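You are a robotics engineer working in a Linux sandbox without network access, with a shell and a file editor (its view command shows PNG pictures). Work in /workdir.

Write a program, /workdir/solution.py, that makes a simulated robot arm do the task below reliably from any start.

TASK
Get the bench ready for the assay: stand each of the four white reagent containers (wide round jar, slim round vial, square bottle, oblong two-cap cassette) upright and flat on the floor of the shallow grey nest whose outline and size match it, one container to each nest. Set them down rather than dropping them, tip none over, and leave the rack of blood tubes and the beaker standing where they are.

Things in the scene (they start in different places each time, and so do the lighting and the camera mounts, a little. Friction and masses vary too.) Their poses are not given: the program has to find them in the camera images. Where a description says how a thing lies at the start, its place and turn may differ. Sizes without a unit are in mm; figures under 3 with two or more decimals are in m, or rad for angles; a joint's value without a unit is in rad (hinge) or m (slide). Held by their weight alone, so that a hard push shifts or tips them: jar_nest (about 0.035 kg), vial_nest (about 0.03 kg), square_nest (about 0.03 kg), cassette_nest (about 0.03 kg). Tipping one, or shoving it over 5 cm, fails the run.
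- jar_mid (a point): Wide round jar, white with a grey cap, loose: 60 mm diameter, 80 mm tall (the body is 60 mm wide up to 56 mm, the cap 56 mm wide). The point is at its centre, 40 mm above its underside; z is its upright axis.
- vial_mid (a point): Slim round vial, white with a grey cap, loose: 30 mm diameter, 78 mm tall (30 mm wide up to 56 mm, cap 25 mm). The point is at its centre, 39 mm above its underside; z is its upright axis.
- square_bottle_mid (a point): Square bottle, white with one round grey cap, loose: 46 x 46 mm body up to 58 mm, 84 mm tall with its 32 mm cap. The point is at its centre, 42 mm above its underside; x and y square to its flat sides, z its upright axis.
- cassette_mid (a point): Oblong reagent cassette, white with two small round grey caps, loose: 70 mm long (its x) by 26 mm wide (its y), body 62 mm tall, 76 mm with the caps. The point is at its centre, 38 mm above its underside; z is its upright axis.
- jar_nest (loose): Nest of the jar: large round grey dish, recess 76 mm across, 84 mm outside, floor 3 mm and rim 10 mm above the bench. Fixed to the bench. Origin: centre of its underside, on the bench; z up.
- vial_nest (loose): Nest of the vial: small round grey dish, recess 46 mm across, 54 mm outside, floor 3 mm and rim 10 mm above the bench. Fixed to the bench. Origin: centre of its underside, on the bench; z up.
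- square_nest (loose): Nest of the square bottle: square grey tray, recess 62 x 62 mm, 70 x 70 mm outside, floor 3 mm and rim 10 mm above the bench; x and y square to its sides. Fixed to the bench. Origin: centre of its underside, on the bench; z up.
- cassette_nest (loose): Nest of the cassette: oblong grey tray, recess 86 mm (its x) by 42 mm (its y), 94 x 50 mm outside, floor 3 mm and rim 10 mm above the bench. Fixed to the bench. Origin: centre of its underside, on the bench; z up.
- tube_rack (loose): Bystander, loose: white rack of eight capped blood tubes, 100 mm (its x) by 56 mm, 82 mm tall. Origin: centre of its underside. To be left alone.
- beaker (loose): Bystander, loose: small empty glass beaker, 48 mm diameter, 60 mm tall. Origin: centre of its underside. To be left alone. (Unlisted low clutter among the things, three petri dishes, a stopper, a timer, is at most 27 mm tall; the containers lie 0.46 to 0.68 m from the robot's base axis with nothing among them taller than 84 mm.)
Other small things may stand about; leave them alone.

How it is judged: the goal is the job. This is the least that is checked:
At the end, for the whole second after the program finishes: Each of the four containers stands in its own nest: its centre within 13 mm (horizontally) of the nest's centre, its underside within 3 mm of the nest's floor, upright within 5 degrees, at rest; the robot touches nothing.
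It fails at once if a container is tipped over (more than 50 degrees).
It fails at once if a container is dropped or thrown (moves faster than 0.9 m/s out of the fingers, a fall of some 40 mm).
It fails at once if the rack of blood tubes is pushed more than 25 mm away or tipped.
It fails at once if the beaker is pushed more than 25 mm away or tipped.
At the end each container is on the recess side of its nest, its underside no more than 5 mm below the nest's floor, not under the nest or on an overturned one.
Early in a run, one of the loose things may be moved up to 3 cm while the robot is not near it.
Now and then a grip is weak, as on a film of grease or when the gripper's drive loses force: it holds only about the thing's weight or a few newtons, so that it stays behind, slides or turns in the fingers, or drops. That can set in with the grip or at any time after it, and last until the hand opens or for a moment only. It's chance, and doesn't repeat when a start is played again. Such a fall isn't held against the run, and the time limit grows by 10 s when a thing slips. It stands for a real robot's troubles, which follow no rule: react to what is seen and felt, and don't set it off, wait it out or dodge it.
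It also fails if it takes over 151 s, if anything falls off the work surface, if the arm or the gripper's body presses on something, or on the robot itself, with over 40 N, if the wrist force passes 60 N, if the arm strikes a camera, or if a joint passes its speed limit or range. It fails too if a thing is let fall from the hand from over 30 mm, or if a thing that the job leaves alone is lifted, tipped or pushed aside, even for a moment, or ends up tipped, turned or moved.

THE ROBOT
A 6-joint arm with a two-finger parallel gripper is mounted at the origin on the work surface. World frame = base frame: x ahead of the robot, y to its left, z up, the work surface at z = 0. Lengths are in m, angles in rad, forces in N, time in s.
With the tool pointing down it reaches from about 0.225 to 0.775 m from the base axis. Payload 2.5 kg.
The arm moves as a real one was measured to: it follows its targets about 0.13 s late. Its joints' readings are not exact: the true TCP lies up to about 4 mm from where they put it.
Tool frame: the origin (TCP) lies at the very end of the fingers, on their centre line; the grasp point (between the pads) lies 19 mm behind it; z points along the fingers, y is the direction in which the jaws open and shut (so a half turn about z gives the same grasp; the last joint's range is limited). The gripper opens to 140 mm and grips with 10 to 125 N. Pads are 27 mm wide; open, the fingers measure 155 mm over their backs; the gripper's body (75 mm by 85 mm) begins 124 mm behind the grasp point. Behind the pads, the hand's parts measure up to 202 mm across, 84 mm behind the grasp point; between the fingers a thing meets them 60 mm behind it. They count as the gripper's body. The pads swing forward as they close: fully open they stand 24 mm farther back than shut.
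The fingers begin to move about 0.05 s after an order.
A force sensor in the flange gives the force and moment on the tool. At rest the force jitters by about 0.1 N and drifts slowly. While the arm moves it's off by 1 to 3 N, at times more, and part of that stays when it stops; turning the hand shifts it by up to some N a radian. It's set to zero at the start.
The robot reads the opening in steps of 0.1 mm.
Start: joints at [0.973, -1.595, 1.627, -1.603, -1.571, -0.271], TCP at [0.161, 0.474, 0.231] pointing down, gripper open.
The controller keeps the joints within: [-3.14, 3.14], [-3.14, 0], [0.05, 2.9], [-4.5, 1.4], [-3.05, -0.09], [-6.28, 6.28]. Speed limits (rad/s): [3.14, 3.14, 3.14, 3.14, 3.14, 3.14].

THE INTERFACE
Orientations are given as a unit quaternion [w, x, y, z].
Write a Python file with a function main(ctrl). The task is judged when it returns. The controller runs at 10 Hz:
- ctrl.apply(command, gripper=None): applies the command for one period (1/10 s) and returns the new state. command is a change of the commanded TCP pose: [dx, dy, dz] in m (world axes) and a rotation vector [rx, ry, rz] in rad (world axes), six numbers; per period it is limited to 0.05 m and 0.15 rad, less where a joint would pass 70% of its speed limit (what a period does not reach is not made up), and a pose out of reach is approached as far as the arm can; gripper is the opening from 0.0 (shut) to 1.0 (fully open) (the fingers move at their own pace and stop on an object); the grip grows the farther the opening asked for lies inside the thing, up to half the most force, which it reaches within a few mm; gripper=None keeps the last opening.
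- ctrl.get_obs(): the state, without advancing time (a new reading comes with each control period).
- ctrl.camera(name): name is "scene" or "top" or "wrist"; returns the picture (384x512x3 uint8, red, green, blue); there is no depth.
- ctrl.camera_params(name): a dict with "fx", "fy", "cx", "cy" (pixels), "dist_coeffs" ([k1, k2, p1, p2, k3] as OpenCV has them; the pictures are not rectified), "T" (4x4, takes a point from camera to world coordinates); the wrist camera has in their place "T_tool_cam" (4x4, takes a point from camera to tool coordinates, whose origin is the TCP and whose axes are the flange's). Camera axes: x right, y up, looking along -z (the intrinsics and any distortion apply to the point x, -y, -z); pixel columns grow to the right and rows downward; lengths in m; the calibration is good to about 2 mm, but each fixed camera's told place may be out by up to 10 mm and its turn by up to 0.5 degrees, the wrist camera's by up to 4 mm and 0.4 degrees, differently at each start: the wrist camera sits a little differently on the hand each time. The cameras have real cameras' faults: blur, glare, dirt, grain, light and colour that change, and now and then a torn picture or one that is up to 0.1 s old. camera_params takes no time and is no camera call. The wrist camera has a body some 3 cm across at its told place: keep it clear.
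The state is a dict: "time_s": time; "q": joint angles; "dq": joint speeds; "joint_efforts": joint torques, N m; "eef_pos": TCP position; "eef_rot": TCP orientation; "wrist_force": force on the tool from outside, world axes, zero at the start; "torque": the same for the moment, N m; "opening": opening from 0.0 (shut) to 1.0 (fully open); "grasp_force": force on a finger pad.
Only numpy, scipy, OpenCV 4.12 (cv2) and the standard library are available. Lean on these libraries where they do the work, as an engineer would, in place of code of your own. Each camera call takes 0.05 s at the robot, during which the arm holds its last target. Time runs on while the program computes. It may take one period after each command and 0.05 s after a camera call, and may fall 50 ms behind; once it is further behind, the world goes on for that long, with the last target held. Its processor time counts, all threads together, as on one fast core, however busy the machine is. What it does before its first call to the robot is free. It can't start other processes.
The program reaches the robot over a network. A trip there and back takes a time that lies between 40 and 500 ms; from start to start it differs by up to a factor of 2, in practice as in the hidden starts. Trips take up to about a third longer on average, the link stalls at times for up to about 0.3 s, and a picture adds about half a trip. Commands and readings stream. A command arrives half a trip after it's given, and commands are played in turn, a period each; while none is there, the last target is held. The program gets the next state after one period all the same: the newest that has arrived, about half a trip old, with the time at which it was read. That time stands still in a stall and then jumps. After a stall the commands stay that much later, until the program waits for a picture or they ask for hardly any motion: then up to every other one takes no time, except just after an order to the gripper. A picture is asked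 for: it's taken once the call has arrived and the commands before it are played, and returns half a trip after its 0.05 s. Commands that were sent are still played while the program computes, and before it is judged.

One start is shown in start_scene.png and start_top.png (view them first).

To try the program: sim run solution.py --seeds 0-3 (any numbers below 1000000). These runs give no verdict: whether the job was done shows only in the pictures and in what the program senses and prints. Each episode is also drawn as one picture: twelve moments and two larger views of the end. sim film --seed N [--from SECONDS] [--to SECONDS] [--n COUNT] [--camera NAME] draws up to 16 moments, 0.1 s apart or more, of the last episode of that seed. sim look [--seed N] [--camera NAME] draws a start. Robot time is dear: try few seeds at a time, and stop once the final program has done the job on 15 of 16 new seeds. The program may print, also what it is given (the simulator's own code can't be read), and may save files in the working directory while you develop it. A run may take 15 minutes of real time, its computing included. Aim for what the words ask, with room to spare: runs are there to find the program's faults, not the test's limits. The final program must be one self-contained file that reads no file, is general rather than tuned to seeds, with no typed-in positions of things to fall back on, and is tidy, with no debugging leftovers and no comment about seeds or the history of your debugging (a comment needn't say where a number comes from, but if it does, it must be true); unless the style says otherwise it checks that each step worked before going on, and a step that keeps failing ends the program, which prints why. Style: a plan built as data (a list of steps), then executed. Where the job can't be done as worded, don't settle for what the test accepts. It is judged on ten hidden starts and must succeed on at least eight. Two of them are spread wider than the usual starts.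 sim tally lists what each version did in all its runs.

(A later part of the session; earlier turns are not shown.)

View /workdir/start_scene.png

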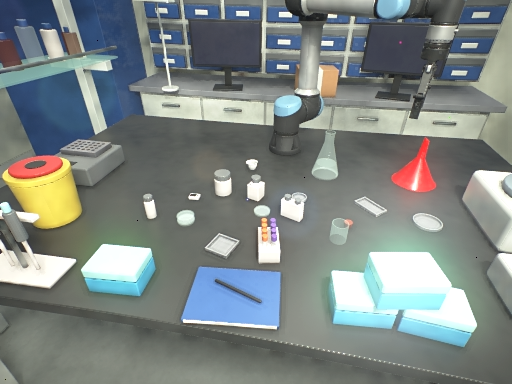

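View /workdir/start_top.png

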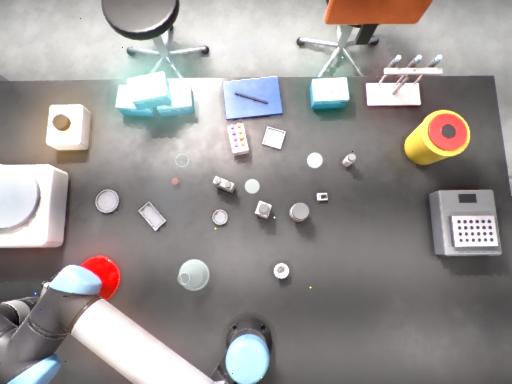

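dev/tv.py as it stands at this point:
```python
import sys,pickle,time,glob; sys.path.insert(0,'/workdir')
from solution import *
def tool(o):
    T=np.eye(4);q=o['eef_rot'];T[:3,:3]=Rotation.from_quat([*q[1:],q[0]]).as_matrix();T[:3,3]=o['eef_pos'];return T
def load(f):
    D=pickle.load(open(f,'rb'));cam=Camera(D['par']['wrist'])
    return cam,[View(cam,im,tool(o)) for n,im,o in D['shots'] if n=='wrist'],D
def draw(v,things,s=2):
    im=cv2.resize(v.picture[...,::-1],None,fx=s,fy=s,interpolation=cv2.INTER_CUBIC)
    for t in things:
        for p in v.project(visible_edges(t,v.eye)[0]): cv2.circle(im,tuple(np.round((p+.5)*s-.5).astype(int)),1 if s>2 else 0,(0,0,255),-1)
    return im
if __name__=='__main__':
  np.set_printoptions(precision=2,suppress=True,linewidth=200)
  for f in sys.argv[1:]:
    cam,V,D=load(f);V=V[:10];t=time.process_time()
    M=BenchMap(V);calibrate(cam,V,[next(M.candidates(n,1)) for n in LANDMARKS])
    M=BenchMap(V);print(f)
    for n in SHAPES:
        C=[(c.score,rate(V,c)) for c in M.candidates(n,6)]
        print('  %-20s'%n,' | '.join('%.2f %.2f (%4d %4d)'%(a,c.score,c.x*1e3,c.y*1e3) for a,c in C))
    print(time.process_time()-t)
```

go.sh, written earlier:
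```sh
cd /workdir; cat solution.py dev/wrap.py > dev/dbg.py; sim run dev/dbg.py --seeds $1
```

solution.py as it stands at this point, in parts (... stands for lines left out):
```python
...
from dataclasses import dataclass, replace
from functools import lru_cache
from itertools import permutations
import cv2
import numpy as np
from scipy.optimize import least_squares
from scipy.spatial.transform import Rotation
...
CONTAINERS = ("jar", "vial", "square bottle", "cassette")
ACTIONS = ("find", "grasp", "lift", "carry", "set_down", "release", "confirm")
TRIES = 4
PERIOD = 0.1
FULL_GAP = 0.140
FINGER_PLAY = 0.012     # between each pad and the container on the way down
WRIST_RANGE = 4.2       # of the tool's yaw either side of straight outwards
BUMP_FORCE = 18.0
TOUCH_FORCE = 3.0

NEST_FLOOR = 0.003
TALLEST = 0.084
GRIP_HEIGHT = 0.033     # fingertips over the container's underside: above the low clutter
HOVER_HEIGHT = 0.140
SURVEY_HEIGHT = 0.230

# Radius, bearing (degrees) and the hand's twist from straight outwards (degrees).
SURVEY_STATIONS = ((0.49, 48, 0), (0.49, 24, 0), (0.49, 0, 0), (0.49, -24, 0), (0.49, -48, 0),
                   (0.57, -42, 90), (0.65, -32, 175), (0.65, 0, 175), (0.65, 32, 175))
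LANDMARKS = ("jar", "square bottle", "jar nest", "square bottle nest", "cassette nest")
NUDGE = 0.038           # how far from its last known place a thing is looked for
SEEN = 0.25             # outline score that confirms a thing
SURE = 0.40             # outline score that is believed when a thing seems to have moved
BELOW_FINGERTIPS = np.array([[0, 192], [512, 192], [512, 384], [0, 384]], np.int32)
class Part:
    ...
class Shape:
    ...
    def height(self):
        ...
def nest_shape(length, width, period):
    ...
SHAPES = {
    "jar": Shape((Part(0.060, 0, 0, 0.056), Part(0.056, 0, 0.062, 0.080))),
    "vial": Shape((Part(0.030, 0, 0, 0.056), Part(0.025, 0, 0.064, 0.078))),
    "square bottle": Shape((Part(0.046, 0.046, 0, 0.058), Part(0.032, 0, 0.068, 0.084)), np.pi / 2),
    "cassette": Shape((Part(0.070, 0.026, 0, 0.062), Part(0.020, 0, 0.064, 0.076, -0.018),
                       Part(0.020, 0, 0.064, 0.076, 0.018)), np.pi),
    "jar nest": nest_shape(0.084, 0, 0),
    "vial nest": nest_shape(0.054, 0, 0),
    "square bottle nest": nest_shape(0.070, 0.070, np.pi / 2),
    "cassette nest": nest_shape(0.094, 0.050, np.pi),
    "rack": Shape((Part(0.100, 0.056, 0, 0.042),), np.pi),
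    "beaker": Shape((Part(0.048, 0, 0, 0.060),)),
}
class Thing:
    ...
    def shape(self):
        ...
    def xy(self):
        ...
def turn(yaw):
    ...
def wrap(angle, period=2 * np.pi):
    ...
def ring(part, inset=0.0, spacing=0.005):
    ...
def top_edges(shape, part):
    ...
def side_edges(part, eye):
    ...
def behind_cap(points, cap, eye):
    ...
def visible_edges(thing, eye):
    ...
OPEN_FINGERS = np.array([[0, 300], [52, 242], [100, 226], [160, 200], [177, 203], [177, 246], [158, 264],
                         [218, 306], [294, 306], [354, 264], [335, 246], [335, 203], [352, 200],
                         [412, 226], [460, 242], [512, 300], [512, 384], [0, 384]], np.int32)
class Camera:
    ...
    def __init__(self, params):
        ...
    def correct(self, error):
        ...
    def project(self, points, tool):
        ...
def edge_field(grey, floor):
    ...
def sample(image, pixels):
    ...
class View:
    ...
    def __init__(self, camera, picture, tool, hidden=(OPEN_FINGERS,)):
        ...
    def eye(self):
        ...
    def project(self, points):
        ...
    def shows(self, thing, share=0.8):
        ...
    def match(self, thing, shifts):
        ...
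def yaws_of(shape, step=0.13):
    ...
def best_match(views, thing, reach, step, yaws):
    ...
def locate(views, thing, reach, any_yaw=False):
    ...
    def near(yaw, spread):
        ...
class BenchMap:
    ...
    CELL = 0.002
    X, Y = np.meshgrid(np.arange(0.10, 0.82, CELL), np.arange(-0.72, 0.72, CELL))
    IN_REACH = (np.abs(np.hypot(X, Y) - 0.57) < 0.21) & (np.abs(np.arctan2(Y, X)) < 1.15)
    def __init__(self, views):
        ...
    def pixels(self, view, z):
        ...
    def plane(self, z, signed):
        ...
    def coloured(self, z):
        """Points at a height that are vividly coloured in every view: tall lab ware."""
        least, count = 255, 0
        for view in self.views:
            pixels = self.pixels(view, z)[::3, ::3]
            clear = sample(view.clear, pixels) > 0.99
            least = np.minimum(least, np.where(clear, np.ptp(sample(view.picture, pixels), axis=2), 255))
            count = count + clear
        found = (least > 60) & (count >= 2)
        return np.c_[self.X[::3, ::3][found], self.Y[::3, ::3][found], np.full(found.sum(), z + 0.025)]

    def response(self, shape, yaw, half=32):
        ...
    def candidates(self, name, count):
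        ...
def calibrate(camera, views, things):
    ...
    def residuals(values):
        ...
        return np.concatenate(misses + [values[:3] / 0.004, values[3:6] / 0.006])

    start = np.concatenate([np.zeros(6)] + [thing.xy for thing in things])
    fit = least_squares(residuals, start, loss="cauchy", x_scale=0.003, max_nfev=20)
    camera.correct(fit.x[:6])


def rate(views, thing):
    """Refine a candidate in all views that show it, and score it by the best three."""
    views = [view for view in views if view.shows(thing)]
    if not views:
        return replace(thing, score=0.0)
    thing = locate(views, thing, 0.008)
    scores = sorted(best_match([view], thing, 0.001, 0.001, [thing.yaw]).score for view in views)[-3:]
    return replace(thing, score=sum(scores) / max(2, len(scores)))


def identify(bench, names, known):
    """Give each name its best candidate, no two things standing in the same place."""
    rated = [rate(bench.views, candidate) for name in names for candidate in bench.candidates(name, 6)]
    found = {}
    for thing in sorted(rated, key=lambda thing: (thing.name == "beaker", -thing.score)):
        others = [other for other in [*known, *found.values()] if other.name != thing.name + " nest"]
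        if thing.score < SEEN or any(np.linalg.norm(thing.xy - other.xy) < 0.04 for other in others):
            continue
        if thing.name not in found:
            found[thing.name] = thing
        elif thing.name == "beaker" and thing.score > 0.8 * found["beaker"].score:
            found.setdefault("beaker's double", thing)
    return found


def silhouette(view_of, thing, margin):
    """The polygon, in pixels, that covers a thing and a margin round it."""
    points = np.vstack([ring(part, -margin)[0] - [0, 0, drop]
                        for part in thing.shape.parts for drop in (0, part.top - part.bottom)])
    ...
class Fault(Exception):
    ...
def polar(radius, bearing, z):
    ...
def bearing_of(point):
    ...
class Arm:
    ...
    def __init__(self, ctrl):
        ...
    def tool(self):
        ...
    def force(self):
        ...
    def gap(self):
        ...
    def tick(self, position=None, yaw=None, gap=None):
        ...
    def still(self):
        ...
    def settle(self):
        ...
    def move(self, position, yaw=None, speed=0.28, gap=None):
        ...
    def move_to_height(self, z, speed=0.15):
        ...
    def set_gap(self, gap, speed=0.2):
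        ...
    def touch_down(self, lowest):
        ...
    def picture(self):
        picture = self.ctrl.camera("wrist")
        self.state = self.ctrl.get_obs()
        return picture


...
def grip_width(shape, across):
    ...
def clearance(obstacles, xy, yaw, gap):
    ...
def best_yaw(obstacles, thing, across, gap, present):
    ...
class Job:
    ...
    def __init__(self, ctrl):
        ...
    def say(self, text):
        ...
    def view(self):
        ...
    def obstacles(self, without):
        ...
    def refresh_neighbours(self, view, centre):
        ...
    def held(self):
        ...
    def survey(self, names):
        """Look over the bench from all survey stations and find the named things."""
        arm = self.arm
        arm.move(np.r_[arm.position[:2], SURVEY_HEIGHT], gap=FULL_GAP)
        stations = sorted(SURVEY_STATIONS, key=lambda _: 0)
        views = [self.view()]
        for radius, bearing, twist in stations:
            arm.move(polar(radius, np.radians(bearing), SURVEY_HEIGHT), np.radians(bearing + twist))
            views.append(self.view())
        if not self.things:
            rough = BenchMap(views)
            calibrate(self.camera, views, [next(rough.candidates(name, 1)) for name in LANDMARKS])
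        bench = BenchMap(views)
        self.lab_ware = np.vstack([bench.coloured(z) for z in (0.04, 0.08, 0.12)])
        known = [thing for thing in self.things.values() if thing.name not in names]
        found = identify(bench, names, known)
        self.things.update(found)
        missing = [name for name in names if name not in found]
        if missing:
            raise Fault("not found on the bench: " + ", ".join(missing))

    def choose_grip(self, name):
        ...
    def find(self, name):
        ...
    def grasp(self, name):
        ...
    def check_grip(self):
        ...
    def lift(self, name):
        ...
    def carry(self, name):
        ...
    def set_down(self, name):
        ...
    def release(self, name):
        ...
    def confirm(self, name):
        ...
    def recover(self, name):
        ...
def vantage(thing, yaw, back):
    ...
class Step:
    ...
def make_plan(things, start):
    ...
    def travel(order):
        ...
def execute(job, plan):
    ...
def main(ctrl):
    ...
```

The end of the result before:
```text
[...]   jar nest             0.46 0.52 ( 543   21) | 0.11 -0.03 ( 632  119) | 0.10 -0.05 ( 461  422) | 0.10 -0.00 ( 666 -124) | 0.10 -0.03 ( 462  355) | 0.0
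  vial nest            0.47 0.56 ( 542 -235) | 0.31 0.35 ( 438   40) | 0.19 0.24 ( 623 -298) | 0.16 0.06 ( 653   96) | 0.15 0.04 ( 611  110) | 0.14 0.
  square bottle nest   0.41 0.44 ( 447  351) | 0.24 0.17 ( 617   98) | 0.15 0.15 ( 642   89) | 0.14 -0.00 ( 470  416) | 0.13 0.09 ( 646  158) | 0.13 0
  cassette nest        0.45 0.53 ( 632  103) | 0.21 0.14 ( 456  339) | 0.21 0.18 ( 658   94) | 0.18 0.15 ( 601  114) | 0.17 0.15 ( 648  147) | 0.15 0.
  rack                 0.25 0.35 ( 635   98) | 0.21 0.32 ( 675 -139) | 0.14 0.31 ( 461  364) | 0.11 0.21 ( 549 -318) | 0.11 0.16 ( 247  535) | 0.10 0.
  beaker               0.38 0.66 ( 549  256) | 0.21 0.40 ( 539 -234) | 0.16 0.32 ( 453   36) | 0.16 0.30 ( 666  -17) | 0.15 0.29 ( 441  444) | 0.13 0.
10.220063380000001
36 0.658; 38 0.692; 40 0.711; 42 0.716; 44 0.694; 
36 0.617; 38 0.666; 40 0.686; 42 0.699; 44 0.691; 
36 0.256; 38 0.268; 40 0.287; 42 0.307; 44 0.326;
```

```bash
cd /workdir; python3 - <<'E'
import sys;sys.path.insert(0,'dev')
from tv import *
for k in range(7):
  c,V,D=load(f'dev/data/c{k}.pkl');M=BenchMap(V);calibrate(c,V,[next(M.candidates(n,1)) for n in LANDMARKS])
  F=identify(BenchMap(V),list(SHAPES),[]);print(k,[round(s[2]['time_s'],1) for s in D['shots'] if s[0]=='wrist'])
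  for n,t in F.items():
    L=[(i,locate([v],t,.038,True)) for i,v in enumerate(V) if v.shows(t)]
    print('  %-18s %.2f'%(n,t.score),' '.join('%d:%.2f(%d,%d)'%(i,l.score,(l.x-t.x)*1e3,(l.y-t.y)*1e3) for i,l in L))
E
```

```text
0 [0.7, 2.6, 4.4, 6.2, 8.0, 9.8]
  jar                0.55 2:0.62(0,0) 3:0.51(-1,0) 4:0.53(0,0)
  cassette nest      0.52 1:0.53(0,0) 2:0.45(0,-1) 3:0.52(0,-1) 4:0.51(0,0)
  rack               0.50 2:0.54(0,0) 3:0.44(0,0) 4:0.39(0,0) 5:0.53(1,0)
  vial nest          0.49 3:0.50(0,0) 4:0.51(0,0) 5:0.49(0,0)
  cassette           0.42 3:0.54(0,0) 4:0.36(-1,0) 5:0.38(0,0)
  vial               0.41 4:0.57(0,0) 5:0.27(8,-33)
  square bottle      0.39 0:0.55(0,0) 1:0.45(0,0) 2:0.18(0,-2)
  square bottle nest 0.39 0:0.44(-1,0) 1:0.44(0,0) 2:0.30(0,0)
  jar nest           0.25 3:0.51(0,0)
  beaker             0.47 1:0.68(0,0) 2:0.64(0,0) 3:0.09(0,1)
1 [0.9, 2.1, 3.4, 4.7, 5.9, 7.2, 9.5, 11.8, 13.6, 15.3]
  square bottle nest 0.66 2:0.62(0,0) 3:0.60(0,0) 8:0.69(0,0) 9:0.69(0,1)
  vial nest          0.64 3:0.61(0,0) 4:0.67(0,0) 5:0.65(0,0) 6:0.64(0,0) 7:0.61(0,0) 8:0.64(0,2)
  jar                0.62 1:0.65(0,0) 2:0.50(0,0) 3:0.59(0,0) 4:0.63(0,0) 8:0.56(0,0) 9:0.60(0,0)
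  rack               0.61 2:0.61(0,0) 3:0.61(0,-1) 4:0.54(0,0) 7:0.56(0,1) 8:0.62(0,0)
  jar nest           0.61 0:0.58(0,0) 1:0.63(0,0) 2:0.63(1,0) 9:0.60(-8,16)
  cassette nest      0.60 1:0.53(0,0) 9:0.69(0,0)
  vial               0.57 3:0.58(0,0) 4:0.50(-1,0) 5:0.60(0,0) 6:0.56(0,0) 7:0.46(0,0) 8:0.53(0,0)
  cassette           0.56 3:0.59(0,-1) 4:0.55(0,0) 7:0.56(0,0)
  square bottle      0.55 4:0.55(0,0) 5:0.58(1,0) 6:0.47(0,0) 7:0.53(0,0)
  beaker             0.70 1:0.68(0,0) 2:0.72(0,0) 3:0.67(0,0) 8:0.68(-1,0) 9:0.70(0,0)
2 [1.0, 2.2, 3.5, 4.7, 6.0, 7.2, 9.6, 12.0, 13.8, 15.6]
  vial nest          0.65 5:0.64(0,0) 6:0.66(0,0) 7:0.69(0,0)
  square bottle nest 0.65 0:0.61(0,0) 1:0.68(0,-1) 2:0.63(0,0) 3:0.62(0,0) 8:0.64(0,0) 9:0.61(0,0)
  jar nest           0.64 1:0.59(0,0) 2:0.66(0,0) 3:0.64(0,0) 4:0.54(0,0) 8:0.65(0,0) 9:0.65(0,0)
  cassette nest      0.64 3:0.68(0,-1) 4:0.62(0,0) 5:0.59(1,0) 7:0.63(0,0)
  jar                0.62 2:0.65(20,-1) 3:0.61(1,2) 4:0.47(0,0) 5:0.62(0,0) 7:0.53(0,0) 8:0.57(0,0) 9:0.66(0,0)
  rack               0.61 2:0.50(0,0) 3:0.65(0,0) 4:0.37(-1,-1) 8:0.66(0,0) 9:0.53(0,0)
  square bottle      0.57 4:0.57(-1,-1) 5:0.60(0,0) 6:0.53(0,0) 7:0.54(0,0)
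  vial               0.57 1:0.54(0,0) 2:0.57(0,0) 9:0.59(0,0)
  cassette           0.42 2:0.50(0,0) 3:0.39(0,0) 8:0.37(0,0)
  beaker             0.61 1:0.66(0,0) 2:0.58(0,-1) 3:0.48(0,0) 8:0.52(0,0) 9:0.61(0,0)
3 [0.9, 2.1, 3.4, 4.6, 5.8, 7.0, 9.4, 11.7, 13.4, 15.2]
  rack               0.72 2:0.60(1,-1) 3:0.79(0,0) 4:0.53(0,1) 7:0.53(0,1) 8:0.66(0,0) 9:0.71(0,1)
  cassette nest      0.67 1:0.64(0,0) 2:0.67(0,0) 9:0.71(0,0)
  jar nest           0.66 1:0.55(0,0) 2:0.66(0,0) 3:0.68(0,0) 4:0.63(0,0) 8:0.65(0,0) 9:0.61(-1,0)
  square bottle nest 0.64 3:0.62(0,0) 4:0.63(0,0) 5:0.61(0,0) 7:0.66(0,0) 8:0.60(0,0)
  vial nest          0.62 2:0.63(0,0) 8:0.58(0,0) 9:0.67(0,0)
  jar                0.56 3:0.61(0,0) 4:0.57(0,0) 5:0.44(-4,-4) 6:0.48(2,2) 7:0.51(0,0)
  square bottle      0.55 2:0.52(0,0) 3:0.59(0,0) 4:0.55(0,0) 7:0.52(0,0) 8:0.53(0,0)
  cassette           0.51 4:0.53(0,0) 5:0.49(0,0) 6:0.50(0,0) 7:0.51(0,0)
  vial               0.41 1:0.45(0,0) 9:0.37(0,0)
  beaker             0.63 1:0.64(1,-1) 2:0.62(0,0) 3:0.60(0,0) 8:0.59(0,0) 9:0.63(0,-1)
  beaker's double    0.55 3:0.49(4,24) 4:0.68(1,6) 5:0.51(-9,-8) 6:0.62(-3,-2) 7:0.74(-1,0) 8:0.48(6,25)
4 [1.0, 2.2, 3.5, 4.8, 6.0, 7.2, 9.6, 11.9, 13.7, 15.4]
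  square bottle nest 0.68 1:0.67(0,0) 2:0.68(0,0) 3:0.55(0,0) 8:0.60(0,0) 9:0.69(0,0)
  rack               0.67 2:0.57(0,0) 3:0.66(0,0) 4:0.41(-1,0) 7:0.50(-1,0) 8:0.69(0,0) 9:0.70(0,1)
  vial nest          0.66 1:0.64(0,0) 2:0.65(0,0) 9:0.69(0,0)
  jar nest           0.65 3:0.65(0,0) 4:0.67(0,0) 5:0.66(0,0) 6:0.68(0,0) 7:0.64(0,0) 8:0.65(0,1)
  jar                0.63 3:0.65(0,0) 4:0.58(0,0) 5:0.62(0,0) 6:0.56(0,0) 7:0.54(-1,0) 8:0.63(0,1)
  cassette nest      0.61 0:0.68(0,0) 1:0.62(0,0) 2:0.57(0,0) 9:0.57(0,0)
  square bottle      0.58 4:0.56(0,0) 5:0.59(0,0) 6:0.62(0,0) 7:0.55(0,0)
  vial               0.57 1:0.57(0,0) 9:0.58(0,0)
  cassette           0.54 3:0.54(0,0) 4:0.47(0,0) 6:0.47(0,0) 7:0.51(0,-1) 8:0.59(0,0)
  beaker             0.58 1:0.64(0,0) 2:0.55(0,0) 3:0.24(0,0) 8:0.16(0,1) 9:0.56(0,0)
  beaker's double    0.48 2:0.50(-6,26) 3:0.69(-1,0) 8:0.67(1,0) 9:0.49(-8,35)
5 [1.1, 2.4, 3.6, 4.9, 6.1, 7.4, 9.7, 12.1, 13.8, 15.6]
  rack               0.69 2:0.61(0,0) 3:0.77(0,0) 4:0.55(0,0) 7:0.60(0,1) 8:0.71(0,0) 9:0.65(-1,0)
  vial               0.65 1:0.69(0,0) 2:0.60(0,0) 3:0.44(-1,0) 4:0.40(0,0) 7:0.45(0,0) 8:0.47(0,0) 9:0.68(0,0)
  jar nest           0.65 2:0.56(0,0) 3:0.65(0,0) 4:0.67(0,0) 5:0.63(0,0) 7:0.62(0,0) 8:0.64(0,0)
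  vial nest          0.63 1:0.65(-19,13) 2:0.68(0,0) 3:0.65(0,0) 8:0.63(0,0) 9:0.58(0,0)
  cassette nest      0.63 4:0.62(0,0) 6:0.60(0,0) 8:0.69(0,0)
  jar                0.61 3:0.62(0,0) 4:0.57(0,0) 5:0.56(0,0) 6:0.54(-1,1) 7:0.50(-1,0) 8:0.64(0,0)
  square bottle nest 0.60 0:0.54(-1,0) 1:0.62(0,0) 2:0.60(0,0) 3:0.49(0,0) 4:0.55(0,0) 8:0.46(0,0) 9:0.61(0,0)
  square bottle      0.56 0:0.61(0,0) 1:0.58(0,0) 2:0.41(0,0) 9:0.51(0,0)
  cassette           0.52 3:0.54(0,0) 4:0.52(0,0) 5:0.52(0,-2) 6:0.51(0,0) 7:0.50(0,0)
  beaker             0.58 1:0.60(0,0) 2:0.57(0,0) 3:0.46(0,0) 8:0.41(0,0) 9:0.61(0,0)
6 [0.6, 2.2, 3.8, 5.5, 7.2, 8.8, 11.4, 13.8, 15.7, 17.6]
  jar                0.58 2:0.62(0,0) 3:0.51(0,0) 4:0.56(0,1) 7:0.29(0,1) 8:0.47(0,0)
  vial nest          0.56 2:0.47(0,2) 3:0.53(0,0) 4:0.48(0,0) 5:0.53(0,0) 6:0.62(0,0) 7:0.18(0,-1) 8:0.51(0,0)
  cassette nest      0.53 1:0.53(0,1) 2:0.48(0,0) 3:0.55(0,0) 4:0.54(0,1) 8:0.51(0,0) 9:0.47(0,0)
  jar nest           0.52 2:0.52(0,0) 3:0.50(0,0) 4:0.46(0,0) 7:0.17(0,-1) 8:0.52(0,0) 9:0.54(0,1)
  cassette           0.51 3:0.54(0,0) 4:0.39(0,0) 5:0.45(0,0) 6:0.45(0,0) 7:0.10(5,-26) 8:0.55(0,0)
  vial               0.50 4:0.49(0,0) 6:0.43(-1,1) 7:0.13(21,-22) 8:0.62(0,0)
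  square bottle nest 0.44 0:0.45(0,1) 1:0.46(0,0) 2:0.34(0,0) 3:0.36(0,1) 8:0.40(0,0) 9:0.43(0,0)
  square bottle      0.42 0:0.55(0,0) 1:0.45(0,0) 2:0.28(0,0) 9:0.27(0,0)
  rack               0.32 3:0.37(1,0) 4:0.37(0,0) 7:0.26(-12,-13)
  beaker             0.66 1:0.67(1,0) 2:0.65(0,0) 3:0.34(0,1) 8:0.29(0,0) 9:0.67(0,0)
```

```bash
cd /workdir; python3 - <<'E'
s=open('solution.py').read()
a=s.index('def rate(');b=s.index('def identify(')
s=s[:a]+'''def rate(views, thing):
    """Refine a candidate in the views that show it, and score it by the best three."""
    def scores_at(place):
        return np.array([best_match([view], place, 0.001, 0.001, [place.yaw]).score for view in views])

    views = [view for view in views if view.shows(thing)]
    if not views:
        return replace(thing, score=0.0)
    thing = locate(views, thing, 0.008)
    scores = scores_at(thing)
    agreeing = np.flatnonzero(scores > SURE)
    if len(agreeing):
        # It may have been moved during the survey: then the earlier or later views show it close by.
        earlier, later = views[:agreeing[0]], views[agreeing[-1] + 1:]
        for group in filter(None, (earlier, later)):
            elsewhere = locate(group, thing, NUDGE)
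            if elsewhere.score > SURE:
                scores = np.maximum(scores, scores_at(elsewhere))
                thing = elsewhere if group is later else thing
    best = np.sort(scores)[-3:]
    return replace(thing, score=best.sum() / max(2, len(best)))


'''+s[b:]
s=s.replace("SURVEY_HEIGHT = 0.230","SURVEY_HEIGHT = 0.250").replace("(0.49,","(0.47,").replace("(0.65,","(0.66,").replace("candidates(name, 6)","candidates(name, 5)")
s=s.replace('''        picture = self.ctrl.camera("wrist")
        self.state = self.ctrl.get_obs()
        return picture
''','''        """A wrist picture, taken again if it is washed out."""
        pictures = []
        while len(pictures) < 3 and all(np.median(picture[:190]) > 215 for picture in pictures):
            pictures.append(self.ctrl.camera("wrist"))
        self.state = self.ctrl.get_obs()
        return min(pictures, key=lambda picture: np.median(picture[:190]))
''')
s=s.replace('''        least, count = 255, 0''','''        vivid, count = 0, 0''').replace('''            least = np.minimum(least, np.where(clear, np.ptp(sample(view.picture, pixels), axis=2), 255))
''','''            vivid = vivid + (clear & (np.ptp(sample(view.picture, pixels), axis=2) > 60))
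''').replace("(least > 60) & (count >= 2)","(vivid >= 2) & (vivid > 0.75 * count)").replace("coloured in every view","coloured in nearly every view")
s=s.replace('''        stations = sorted(SURVEY_STATIONS, key=lambda _: 0)
''','').replace("in stations:","in SURVEY_STATIONS:")
open('solution.py','w').write(s)
E
sh dev/go.sh 0
```

```text
seed 0: ran (91.74 s, 9.63 s of it while the program computed)
  peaks (forces smoothed over 0.04 s; joint_speed as a share of its limit): {'wrist_N': 13.11, 'joint_speed': 0.45}
  printed:
      17.7 s  jar(672.5 -18.5 0deg z0 s0.57)
      17.7 s  vial nest(542.0 -236.0 0deg z0 s0.55)
      17.7 s  cassette nest(632.5 103.0 161deg z0 s0.54)
      17.7 s  jar nest(542.5 21.5 0deg z0 s0.53)
      17.7 s  cassette(551.5 -331.0 99deg z0 s0.49)
      17.7 s  vial(394.0 -235.0 0deg z0 s0.49)
      17.7 s  rack(675.0 -139.5 174deg z0 s0.48)
      17.7 s  square bottle nest(447.0 351.5 83deg z0 s0.46)
      17.7 s  square bottle(448.5 443.0 77deg z0 s0.42)
      17.7 s  beaker(549.5 256.0 0deg z0 s0.62)
      29.2 s  square bottle(449.5 442.5 77deg z0 s0.51) [ 1.  -0.5]
      32.4 s  room 0.137 gap 0.0437 force 61.8 [-6.92 -5.33  4.44]
      35.5 s  square bottle nest(449.0 351.0 82deg z0 s0.55) [ 2.  -0.5]
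      39.9 s  touch 0.0363475663493978 [-9.4  -5.77 12.02]
      42.5 s  square bottle(435.8 353.2 83deg z3 s0.28) [-13.16   2.19]
      45.8 s  vial(395.5 -235.0 0deg z0 s0.50) [1.5 0. ]
      49.0 s  room 0.127 gap 0.0266 force 61.0 [-7.02 -4.06  6.44]
      52.3 s  vial nest(542.0 -237.0 0deg z0 s0.54) [ 0. -1.]
      56.5 s  touch 0.03659609592209198 [-7.08 -1.14 10.68]
      59.2 s  vial(533.8 -225.2 -45deg z3 s0.30) [-8.19 11.78]
      60.8 s  cassette(550.5 -332.0 99deg z0 s0.29) [-1. -1.]
      64.1 s  room 0.061 gap 0.0238 force 61.8 [-3.93  0.15  3.3 ]
      68.2 s  cassette nest(632.5 102.5 162deg z0 s0.59) [ 0.  -0.5]
      72.5 s  touch 0.036297223939108704 [-8.81 -4.14 10.32]
      75.4 s  cassette(633.9 103.0 162deg z3 s0.32) [1.38 0.55]
      77.1 s  jar(672.5 -18.5 0deg z0 s0.47) [0. 0.]
      80.3 s  room 0.028 gap 0.0563 force 62.8 [-7.56 -6.71  4.72]
      83.5 s  jar nest(543.0 21.5 0deg z0 s0.55) [0.5 0. ]
      87.8 s  touch 0.03642195620661491 [-9.15 -7.19 10.53]
      90.4 s  jar(542.8 23.0 0deg z3 s0.37) [-0.21  1.5 ]
      90.4 s  all four containers stand in their nests
    dev/runs/r1dd.pkl
seed 0 drawn, picture: /workdir/pics/film_8_0.png
1 run
```

View /workdir/pics/film_8_0.png

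```bash
cd /workdir; cat > dev/sheet.py <<'E'
import sys;sys.path.insert(0,'dev')
from tv import *
c,V,D=load(sys.argv[1]);a=int(sys.argv[2]);n=int(sys.argv[3]) if len(sys.argv)>3 else 24
I=[]
for v,s in list(zip(V,D['shots']))[a:a+n]:
    im=np.ascontiguousarray(v.picture[50:320,128:384,::-1]);cv2.putText(im,'%d %.1f'%(a+len(I),s[2]['time_s']),(3,14),0,.5,(0,0,255));I.append(im)
while len(I)%6:I.append(I[0]*0)
cv2.imwrite('m.png',np.vstack([np.hstack(I[i:i+6]) for i in range(0,len(I),6)]))
E
cat > dev/log.py <<'E'
import sys,pickle,numpy as np
D=pickle.load(open(sys.argv[1],'rb'));a,b=map(float,sys.argv[2:4]);np.set_printoptions(suppress=True,precision=1)
for o,(c,g) in zip(D['log'],D['cmd']):
    if a<o['time_s']<b: print('%.2f'%o['time_s'],o['eef_pos']*1e3,o['wrist_force'],'gap %.1f gf %.1f'%(o['opening']*140,o['grasp_force']),'dz %.1f'%(c[2]*1e3),g and round(g*140,1))
E
python3 dev/sheet.py dev/runs/r1dd.pkl 10 30; python3 dev/log.py dev/runs/r1dd.pkl 29 42.6
```

View /workdir/m.png

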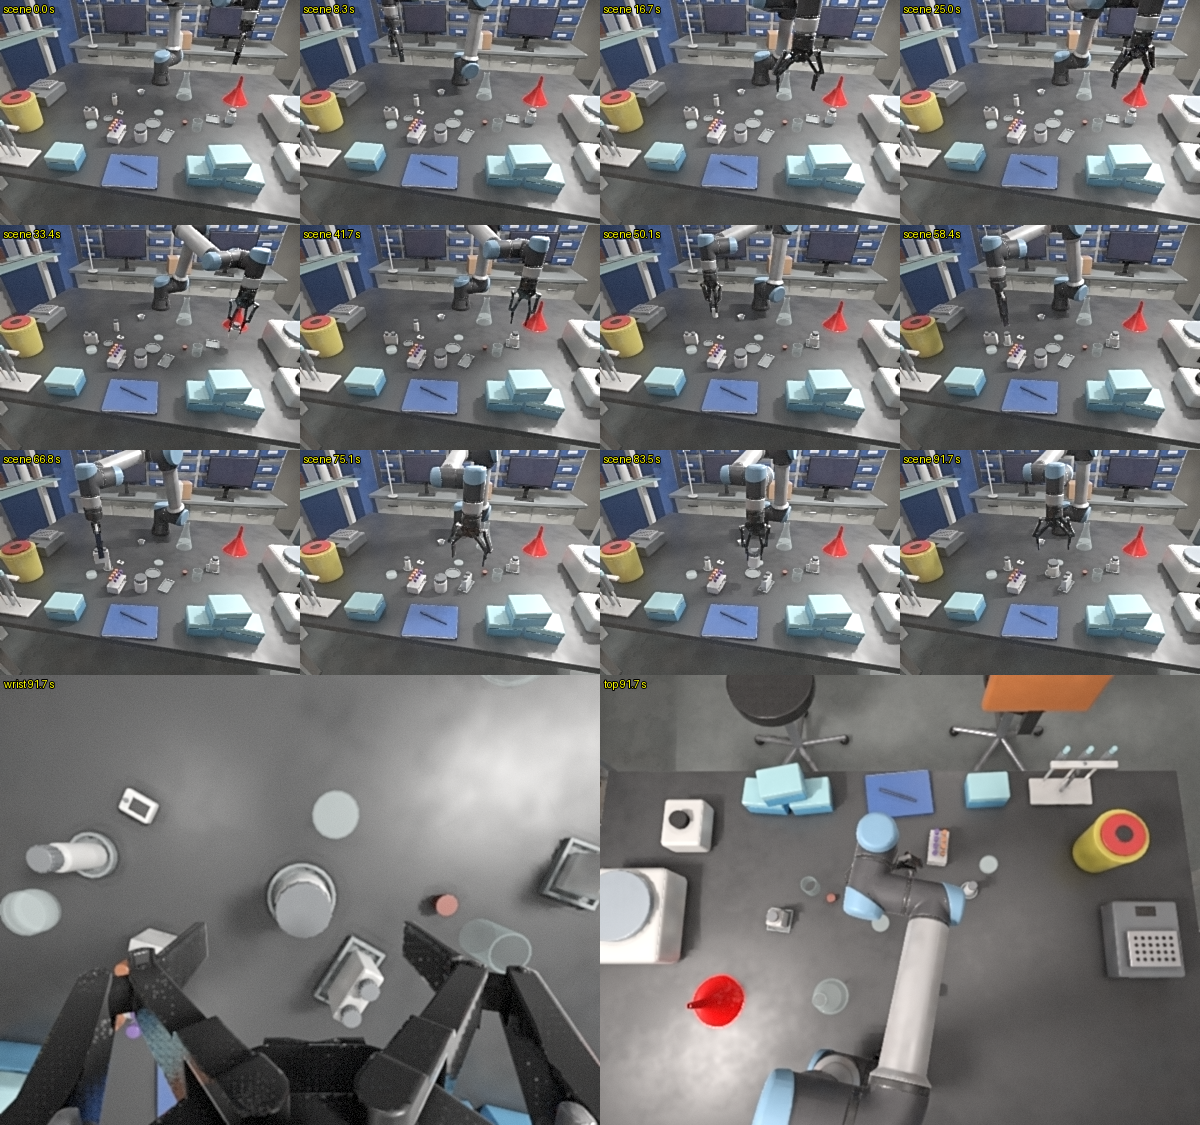

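```text
29.31 [448.5 443.  140. ] [-6.5 -4.   0.2] gap 140.0 gf 0.0 dz 0.0 70.0
29.41 [448.6 442.9 140. ] [-6.5 -4.3 -0.1] gap 123.9 gf 0.0 dz 0.0 70.0
29.51 [448.8 442.9 140. ] [-6.9 -4.1 -0.4] gap 99.0 gf 0.0 dz 0.0 70.0
29.60 [449.2 442.7 140. ] [-7.3 -4.3 -0.7] gap 76.0 gf 0.0 dz 0.0 None
29.69 [449.4 442.6 140. ] [-6.6 -4.6 -0.7] gap 70.0 gf 0.0 dz 0.0 70.0
29.81 [449.5 442.6 140. ] [-6.7 -4.  -0.4] gap 70.0 gf 0.0 dz 0.0 None
29.91 [449.5 442.5 140. ] [-6.8 -4.1 -0.6] gap 70.0 gf 0.0 dz -2.2 None
30.00 [449.6 442.5 139.7] [-6.7 -4.2 -0.5] gap 70.0 gf 0.0 dz -6.3 None
30.11 [449.6 442.6 137.1] [-7.5 -5.2  0.8] gap 70.0 gf 0.0 dz -10.0 None
30.15 [449.6 442.6 135.1] [-7.4 -4.7  1.3] gap 70.0 gf 0.0 dz -12.8 None
30.15 [449.6 442.6 135.1] [-7.4 -4.7  1.3] gap 70.0 gf 0.0 dz -14.6 None
30.40 [449.3 442.4 112.8] [-6.4 -5.1 -1. ] gap 70.0 gf 0.0 dz -15.2 None
30.50 [449.7 442.7 106.1] [-6.8 -4.5  0.8] gap 70.0 gf 0.0 dz -14.6 None
30.60 [449.8 442.7  93.7] [-6.4 -5.   0.7] gap 70.0 gf 0.0 dz -12.8 None
30.70 [449.6 442.6  79.2] [-7.  -4.3  0.5] gap 70.0 gf 0.0 dz -10.0 None
30.80 [449.6 442.6  65. ] [-7.4 -4.6  0.2] gap 70.0 gf 0.0 dz -6.3 None
30.91 [449.5 442.5  51.7] [-7.2 -5.4  0.1] gap 70.0 gf 0.0 dz -2.2 None
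31.01 [449.5 442.5  42.1] [-6.8 -4.6 -0.4] gap 70.0 gf 0.0 dz 0.0 None
31.10 [449.4 442.5  36.5] [-7.4 -4.7  0.7] gap 70.0 gf 0.0 dz 0.0 None
31.21 [449.4 442.5  33.7] [-6.7 -4.8 -0.1] gap 70.0 gf 0.0 dz 0.0 None
31.31 [449.4 442.5  33.2] [-6.  -4.7 -0.5] gap 70.0 gf 0.0 dz 0.0 None
31.41 [449.5 442.5  33. ] [-6.4 -4.8 -0. ] gap 70.0 gf 0.0 dz 0.0 65.1
31.50 [449.5 442.5  33. ] [-6.3 -4.9 -0.2] gap 70.0 gf 0.0 dz 0.0 60.3
31.60 [449.5 442.5  33. ] [-6.4 -5.  -0.2] gap 65.2 gf 0.0 dz 0.0 55.4
31.70 [449.5 442.5  33. ] [-6.3 -4.9 -0.2] gap 60.3 gf 0.0 dz 0.0 50.6
31.81 [449.5 442.5  33.1] [-6.5 -4.7  0.1] gap 55.4 gf 0.0 dz 0.0 45.7
31.82 [449.5 442.5  33. ] [-6.3 -4.9 -0. ] gap 55.4 gf 0.0 dz 0.0 40.9
32.01 [449.6 442.6  33.1] [-6.6 -4.9  0.8] gap 45.8 gf 4.3 dz 0.0 36.0
32.10 [449.6 442.5  33.1] [-9.6 -6.6 16.4] gap 45.3 gf 19.8 dz 0.0 None
32.21 [449.8 442.7  33.5] [-6.8 -5.5  4.7] gap 43.7 gf 61.8 dz 0.0 None
32.31 [449.7 442.7  33.4] [-6.6 -5.7  4.4] gap 43.7 gf 61.8 dz 0.0 None
32.40 [449.8 442.7  33.5] [-6.9 -5.3  4.4] gap 43.7 gf 61.8 dz 0.0 None
32.83 [449.7 442.7  33.5] [-6.9 -5.6  4.7] gap 43.7 gf 61.8 dz 4.1 None
32.93 [449.4 442.4  34. ] [-7.2 -5.8 -1.9] gap 43.7 gf 61.8 dz 11.6 None
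33.02 [449.2 442.3  38.2] [-7.3 -4.3 -3.3] gap 43.7 gf 61.8 dz 17.4 None
33.12 [449.2 442.4  48.8] [-6.9 -3.7 -3.8] gap 43.7 gf 61.8 dz 20.5 None
33.23 [449.4 442.4  65. ] [-5.2 -4.4 -3.5] gap 43.7 gf 61.8 dz 20.5 None
33.33 [449.6 442.6  84.4] [-5.6 -4.9 -2.8] gap 43.7 gf 61.8 dz 17.4 None
33.43 [449.7 442.6 105.6] [-7.4 -5.1 -0.5] gap 43.7 gf 61.8 dz 11.6 None
33.53 [449.8 442.7 122.3] [-7.7 -5.2 -0.9] gap 43.7 gf 61.8 dz 4.1 None
33.62 [449.7 442.7 132.7] [-6.4 -3.4 -1.3] gap 43.7 gf 61.8 dz 0.0 None
33.73 [449.7 442.6 138.4] [-7.5 -4.3 -1.6] gap 43.7 gf 61.8 dz 0.0 None
33.83 [449.5 442.6 139.6] [-6.6 -4.8 -1.7] gap 43.7 gf 61.8 dz 0.0 None
33.92 [449.5 442.5 139.8] [-7.1 -4.9 -1.2] gap 43.7 gf 61.8 dz 0.0 None
34.21 [449.4 442.5 139.8] [-7.2 -5.1 -1.6] gap 43.7 gf 61.8 dz 0.0 None
34.31 [449.9 441.7 139.9] [-7.3 -4.5 -2.1] gap 43.7 gf 61.8 dz 0.0 None
34.42 [453.2 437.1 139.9] [-8.4 -4.8 -1.1] gap 43.7 gf 61.8 dz 0.0 None
34.51 [459.2 428.1 139.8] [-7.8 -3.2 -0.1] gap 43.7 gf 61.8 dz 0.0 None
34.62 [469.6 412.2 139.9] [-8.9 -4.5 -1.2] gap 43.7 gf 61.8 dz 0.0 None
34.72 [480.3 394.3 139.9] [-6.  -4.9 -1.1] gap 43.7 gf 61.8 dz 0.0 None
34.81 [489.6 377.7 139.8] [-6.8 -3.5 -1. ] gap 43.7 gf 61.8 dz 0.0 None
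34.91 [497.9 361.8 139.9] [-7.9 -4.8 -1.5] gap 43.7 gf 61.8 dz 0.0 None
35.02 [503.4 350.3 139.9] [-6.9 -5.7 -3.3] gap 43.7 gf 61.8 dz 0.0 None
35.12 [505.7 345.5 139.9] [-6.4 -6.  -2. ] gap 43.7 gf 61.8 dz 0.0 None
35.22 [506.3 344.2 139.9] [-7.8 -5.2 -2. ] gap 43.7 gf 61.8 dz 0.0 None
35.31 [506.4 343.9 139.9] [-8.1 -5.1 -1.5] gap 43.7 gf 61.8 dz 0.0 None
35.59 [506.4 343.8 139.9] [-7.7 -5.5 -1.8] gap 43.7 gf 61.8 dz 0.0 None
35.69 [505.4 344.  139.8] [-6.6 -5.1 -1.6] gap 43.7 gf 61.8 dz 0.0 None
35.79 [500.7 344.7 139.8] [-6.5 -4.9 -1.7] gap 43.7 gf 61.8 dz 0.0 None
35.88 [491.7 346.1 139.8] [-6.1 -6.1 -1. ] gap 43.7 gf 61.8 dz 0.0 None
35.99 [477.6 348.1 139.9] [-6.3 -6.1 -1.2] gap 43.7 gf 61.8 dz 0.0 None
36.09 [465.4 349.6 140. ] [-6.6 -5.2 -1.3] gap 43.7 gf 61.8 dz 0.0 None
36.19 [455.9 350.5 140. ] [-7.9 -5.5 -2. ] gap 43.7 gf 61.8 dz 0.0 None
36.28 [451.  350.9 140. ] [-7.6 -5.4 -2.5] gap 43.7 gf 61.8 dz 0.0 None
36.38 [449.4 351.  140. ] [-7.6 -5.8 -2.1] gap 43.7 gf 61.8 dz 0.0 None
36.49 [449.  351.  139.9] [-7.5 -5.4 -2.1] gap 43.7 gf 61.8 dz 0.0 None
36.77 [448.9 351.  139.9] [-7.3 -5.2 -1.8] gap 43.7 gf 61.8 dz -2.3 None
36.87 [449.  351.  139.5] [-7.1 -5.3 -1.4] gap 43.7 gf 61.8 dz -6.7 None
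36.98 [449.  351.  136.8] [-6.8 -5.3 -0.7] gap 43.7 gf 61.8 dz -10.4 None
37.07 [449.1 351.1 131.3] [-6.8 -5.9 -0.8] gap 43.7 gf 61.8 dz -13.1 None
37.17 [449.1 351.1 120.8] [-7.1 -6.5 -0.5] gap 43.7 gf 61.8 dz -14.5 None
37.27 [449.1 351.1 109.4] [-6.4 -5.7 -0.3] gap 43.7 gf 61.8 dz -14.5 None
37.38 [449.1 351.1  94.3] [-6.  -5.4 -0.2] gap 43.7 gf 61.8 dz -13.1 None
37.48 [449.1 351.   80.1] [-7.6 -6.1 -2.2] gap 43.7 gf 61.8 dz -10.4 None
37.58 [449.  351.   67.3] [-7.  -6.4 -1.8] gap 43.7 gf 61.8 dz -6.7 None
37.67 [448.9 351.   57.9] [-7.6 -6.  -0.7] gap 43.7 gf 61.8 dz -2.3 None
37.77 [448.8 350.9  50.8] [-7.4 -6.5 -1.6] gap 43.7 gf 61.8 dz 0.0 None
37.88 [448.8 350.9  47. ] [-7.1 -5.4 -1.3] gap 43.7 gf 61.8 dz 0.0 None
37.96 [448.8 351.   46.2] [-6.9 -5.3 -1.5] gap 43.7 gf 61.8 dz 0.0 None
38.08 [448.9 351.   46. ] [-7.4 -4.9 -1.4] gap 43.7 gf 61.8 dz 0.0 None
38.17 [448.9 351.   45.9] [-7.1 -5.5 -1.5] gap 43.7 gf 61.8 dz -0.7 None
38.27 [448.9 351.   45.8] [-6.8 -5.2 -1.8] gap 43.7 gf 61.8 dz -0.7 None
38.37 [448.9 351.   45.3] [-6.6 -5.5 -0.9] gap 43.7 gf 61.8 dz -0.7 None
38.46 [448.9 351.   44.7] [-6.6 -5.5 -1.1] gap 43.7 gf 61.8 dz -0.6 None
38.57 [448.9 351.   44. ] [-6.7 -5.  -1.1] gap 43.7 gf 61.8 dz -0.6 None
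38.67 [448.9 351.   43.4] [-7.1 -4.6 -1.8] gap 43.7 gf 61.8 dz -0.7 None
38.77 [448.9 351.   42.7] [-6.7 -5.4 -1.4] gap 43.7 gf 61.8 dz -0.7 None
38.87 [448.9 351.   42.1] [-6.9 -5.4 -1.5] gap 43.7 gf 61.8 dz -0.7 None
38.96 [448.9 351.   41.5] [-6.3 -4.6 -1.3] gap 43.7 gf 61.8 dz -0.6 None
39.07 [448.9 351.   40.8] [-7.2 -4.6 -1.1] gap 43.7 gf 61.8 dz -0.6 None
39.17 [448.9 351.   40.2] [-7.4 -4.2 -1.2] gap 43.7 gf 61.8 dz -0.7 None
39.27 [448.9 351.   39.6] [-7.4 -4.8 -1.5] gap 43.7 gf 61.8 dz -0.7 None
39.38 [448.9 351.   38.8] [-7.3 -4.4 -1. ] gap 43.7 gf 61.8 dz -0.6 None
39.48 [448.9 351.   38.2] [-7.4 -4.9 -1. ] gap 43.7 gf 61.8 dz -0.7 None
39.57 [448.9 351.   37.6] [-7.  -4.6 -1.4] gap 43.7 gf 61.8 dz -0.7 None
39.67 [448.9 351.   36.9] [-7.3 -4.8 -0.4] gap 43.7 gf 61.8 dz -0.6 None
39.77 [449.  351.   36.3] [-8.7 -5.7  5.7] gap 43.7 gf 62.2 dz -0.7 None
39.88 [449.3 351.2  36.3] [-9.4 -5.8 12. ] gap 43.7 gf 63.0 dz 1.4 None
39.97 [449.5 351.2  36.2] [-8.8 -5.6 10.7] gap 43.7 gf 62.9 dz 0.0 47.7
40.07 [449.1 351.1  36.2] [-7.5 -5.  -0.6] gap 47.5 gf 0.0 dz 0.0 51.8
40.17 [449.  351.   36.3] [-7.1 -4.9  0.1] gap 51.8 gf 0.0 dz 0.0 55.9
40.27 [449.  351.   36.3] [-7.1 -5.2 -0.1] gap 55.7 gf 0.0 dz 0.0 59.9
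40.37 [449.  351.   36.3] [-7.1 -5.  -0.1] gap 59.7 gf 0.0 dz 0.0 64.0
40.47 [449.  351.   36.4] [-7.1 -4.9 -0.2] gap 63.8 gf 0.0 dz 0.0 None
40.57 [449.  351.   36.4] [-7.1 -5.  -0.1] gap 64.0 gf 0.0 dz 3.9 None
40.67 [448.9 351.   36.9] [-7.1 -5.1 -0.2] gap 64.0 gf 0.0 dz 11.2 None
40.76 [448.8 350.9  39.9] [-6.9 -4.9 -1.4] gap 64.0 gf 0.0 dz 16.8 None
40.87 [448.9 350.9  49.7] [-8.  -5.  -1.1] gap 64.0 gf 0.0 dz 19.8 None
40.97 [449.  351.   64.6] [-6.5 -6.  -1.8] gap 64.0 gf 0.0 dz 19.8 None
41.07 [449.2 351.1  83. ] [-7.5 -5.7 -0.5] gap 64.0 gf 0.0 dz 16.8 None
41.17 [449.3 351.2 103.8] [-6.2 -5.6 -0. ] gap 64.0 gf 0.0 dz 11.2 None
41.27 [449.4 351.2 120.6] [-6.  -5.3 -0.6] gap 64.0 gf 0.0 dz 3.9 None
41.37 [449.3 351.2 131.7] [-7.2 -5.3 -0.3] gap 64.0 gf 0.0 dz 0.0 None
41.47 [449.3 351.2 137.8] [-6.6 -5.4 -0.7] gap 64.0 gf 0.0 dz 0.0 None
41.58 [449.1 351.  139.7] [-7.5 -4.7 -0.8] gap 64.0 gf 0.0 dz 0.0 None
41.67 [449.  351.1 139.9] [-7.2 -4.7 -1.2] gap 64.0 gf 0.0 dz 0.0 None
41.77 [449. 351. 140.] [-7.4 -4.8 -1.1] gap 64.0 gf 0.0 dz 0.0 83.0
41.88 [449. 351. 140.] [-7.2 -4.7 -0.9] gap 76.0 gf 0.0 dz 0.0 102.0
41.97 [449. 351. 140.] [-7.2 -5.  -0.7] gap 92.9 gf 0.0 dz 0.0 121.0
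42.08 [449. 351. 140.] [-7.5 -4.7 -0.9] gap 114.0 gf 0.0 dz 0.0 140.0
42.17 [449. 351. 140.] [-7.3 -5.  -0.8] gap 130.9 gf 0.0 dz 0.0 None
42.27 [449.  351.1 140. ] [-7.2 -4.9 -1. ] gap 140.0 gf 0.0 dz 0.0 None
42.57 [449.  351.  140.1] [-7.4 -5.1 -1.2] gap 140.0 gf 0.0 dz 0.0 140.0
```

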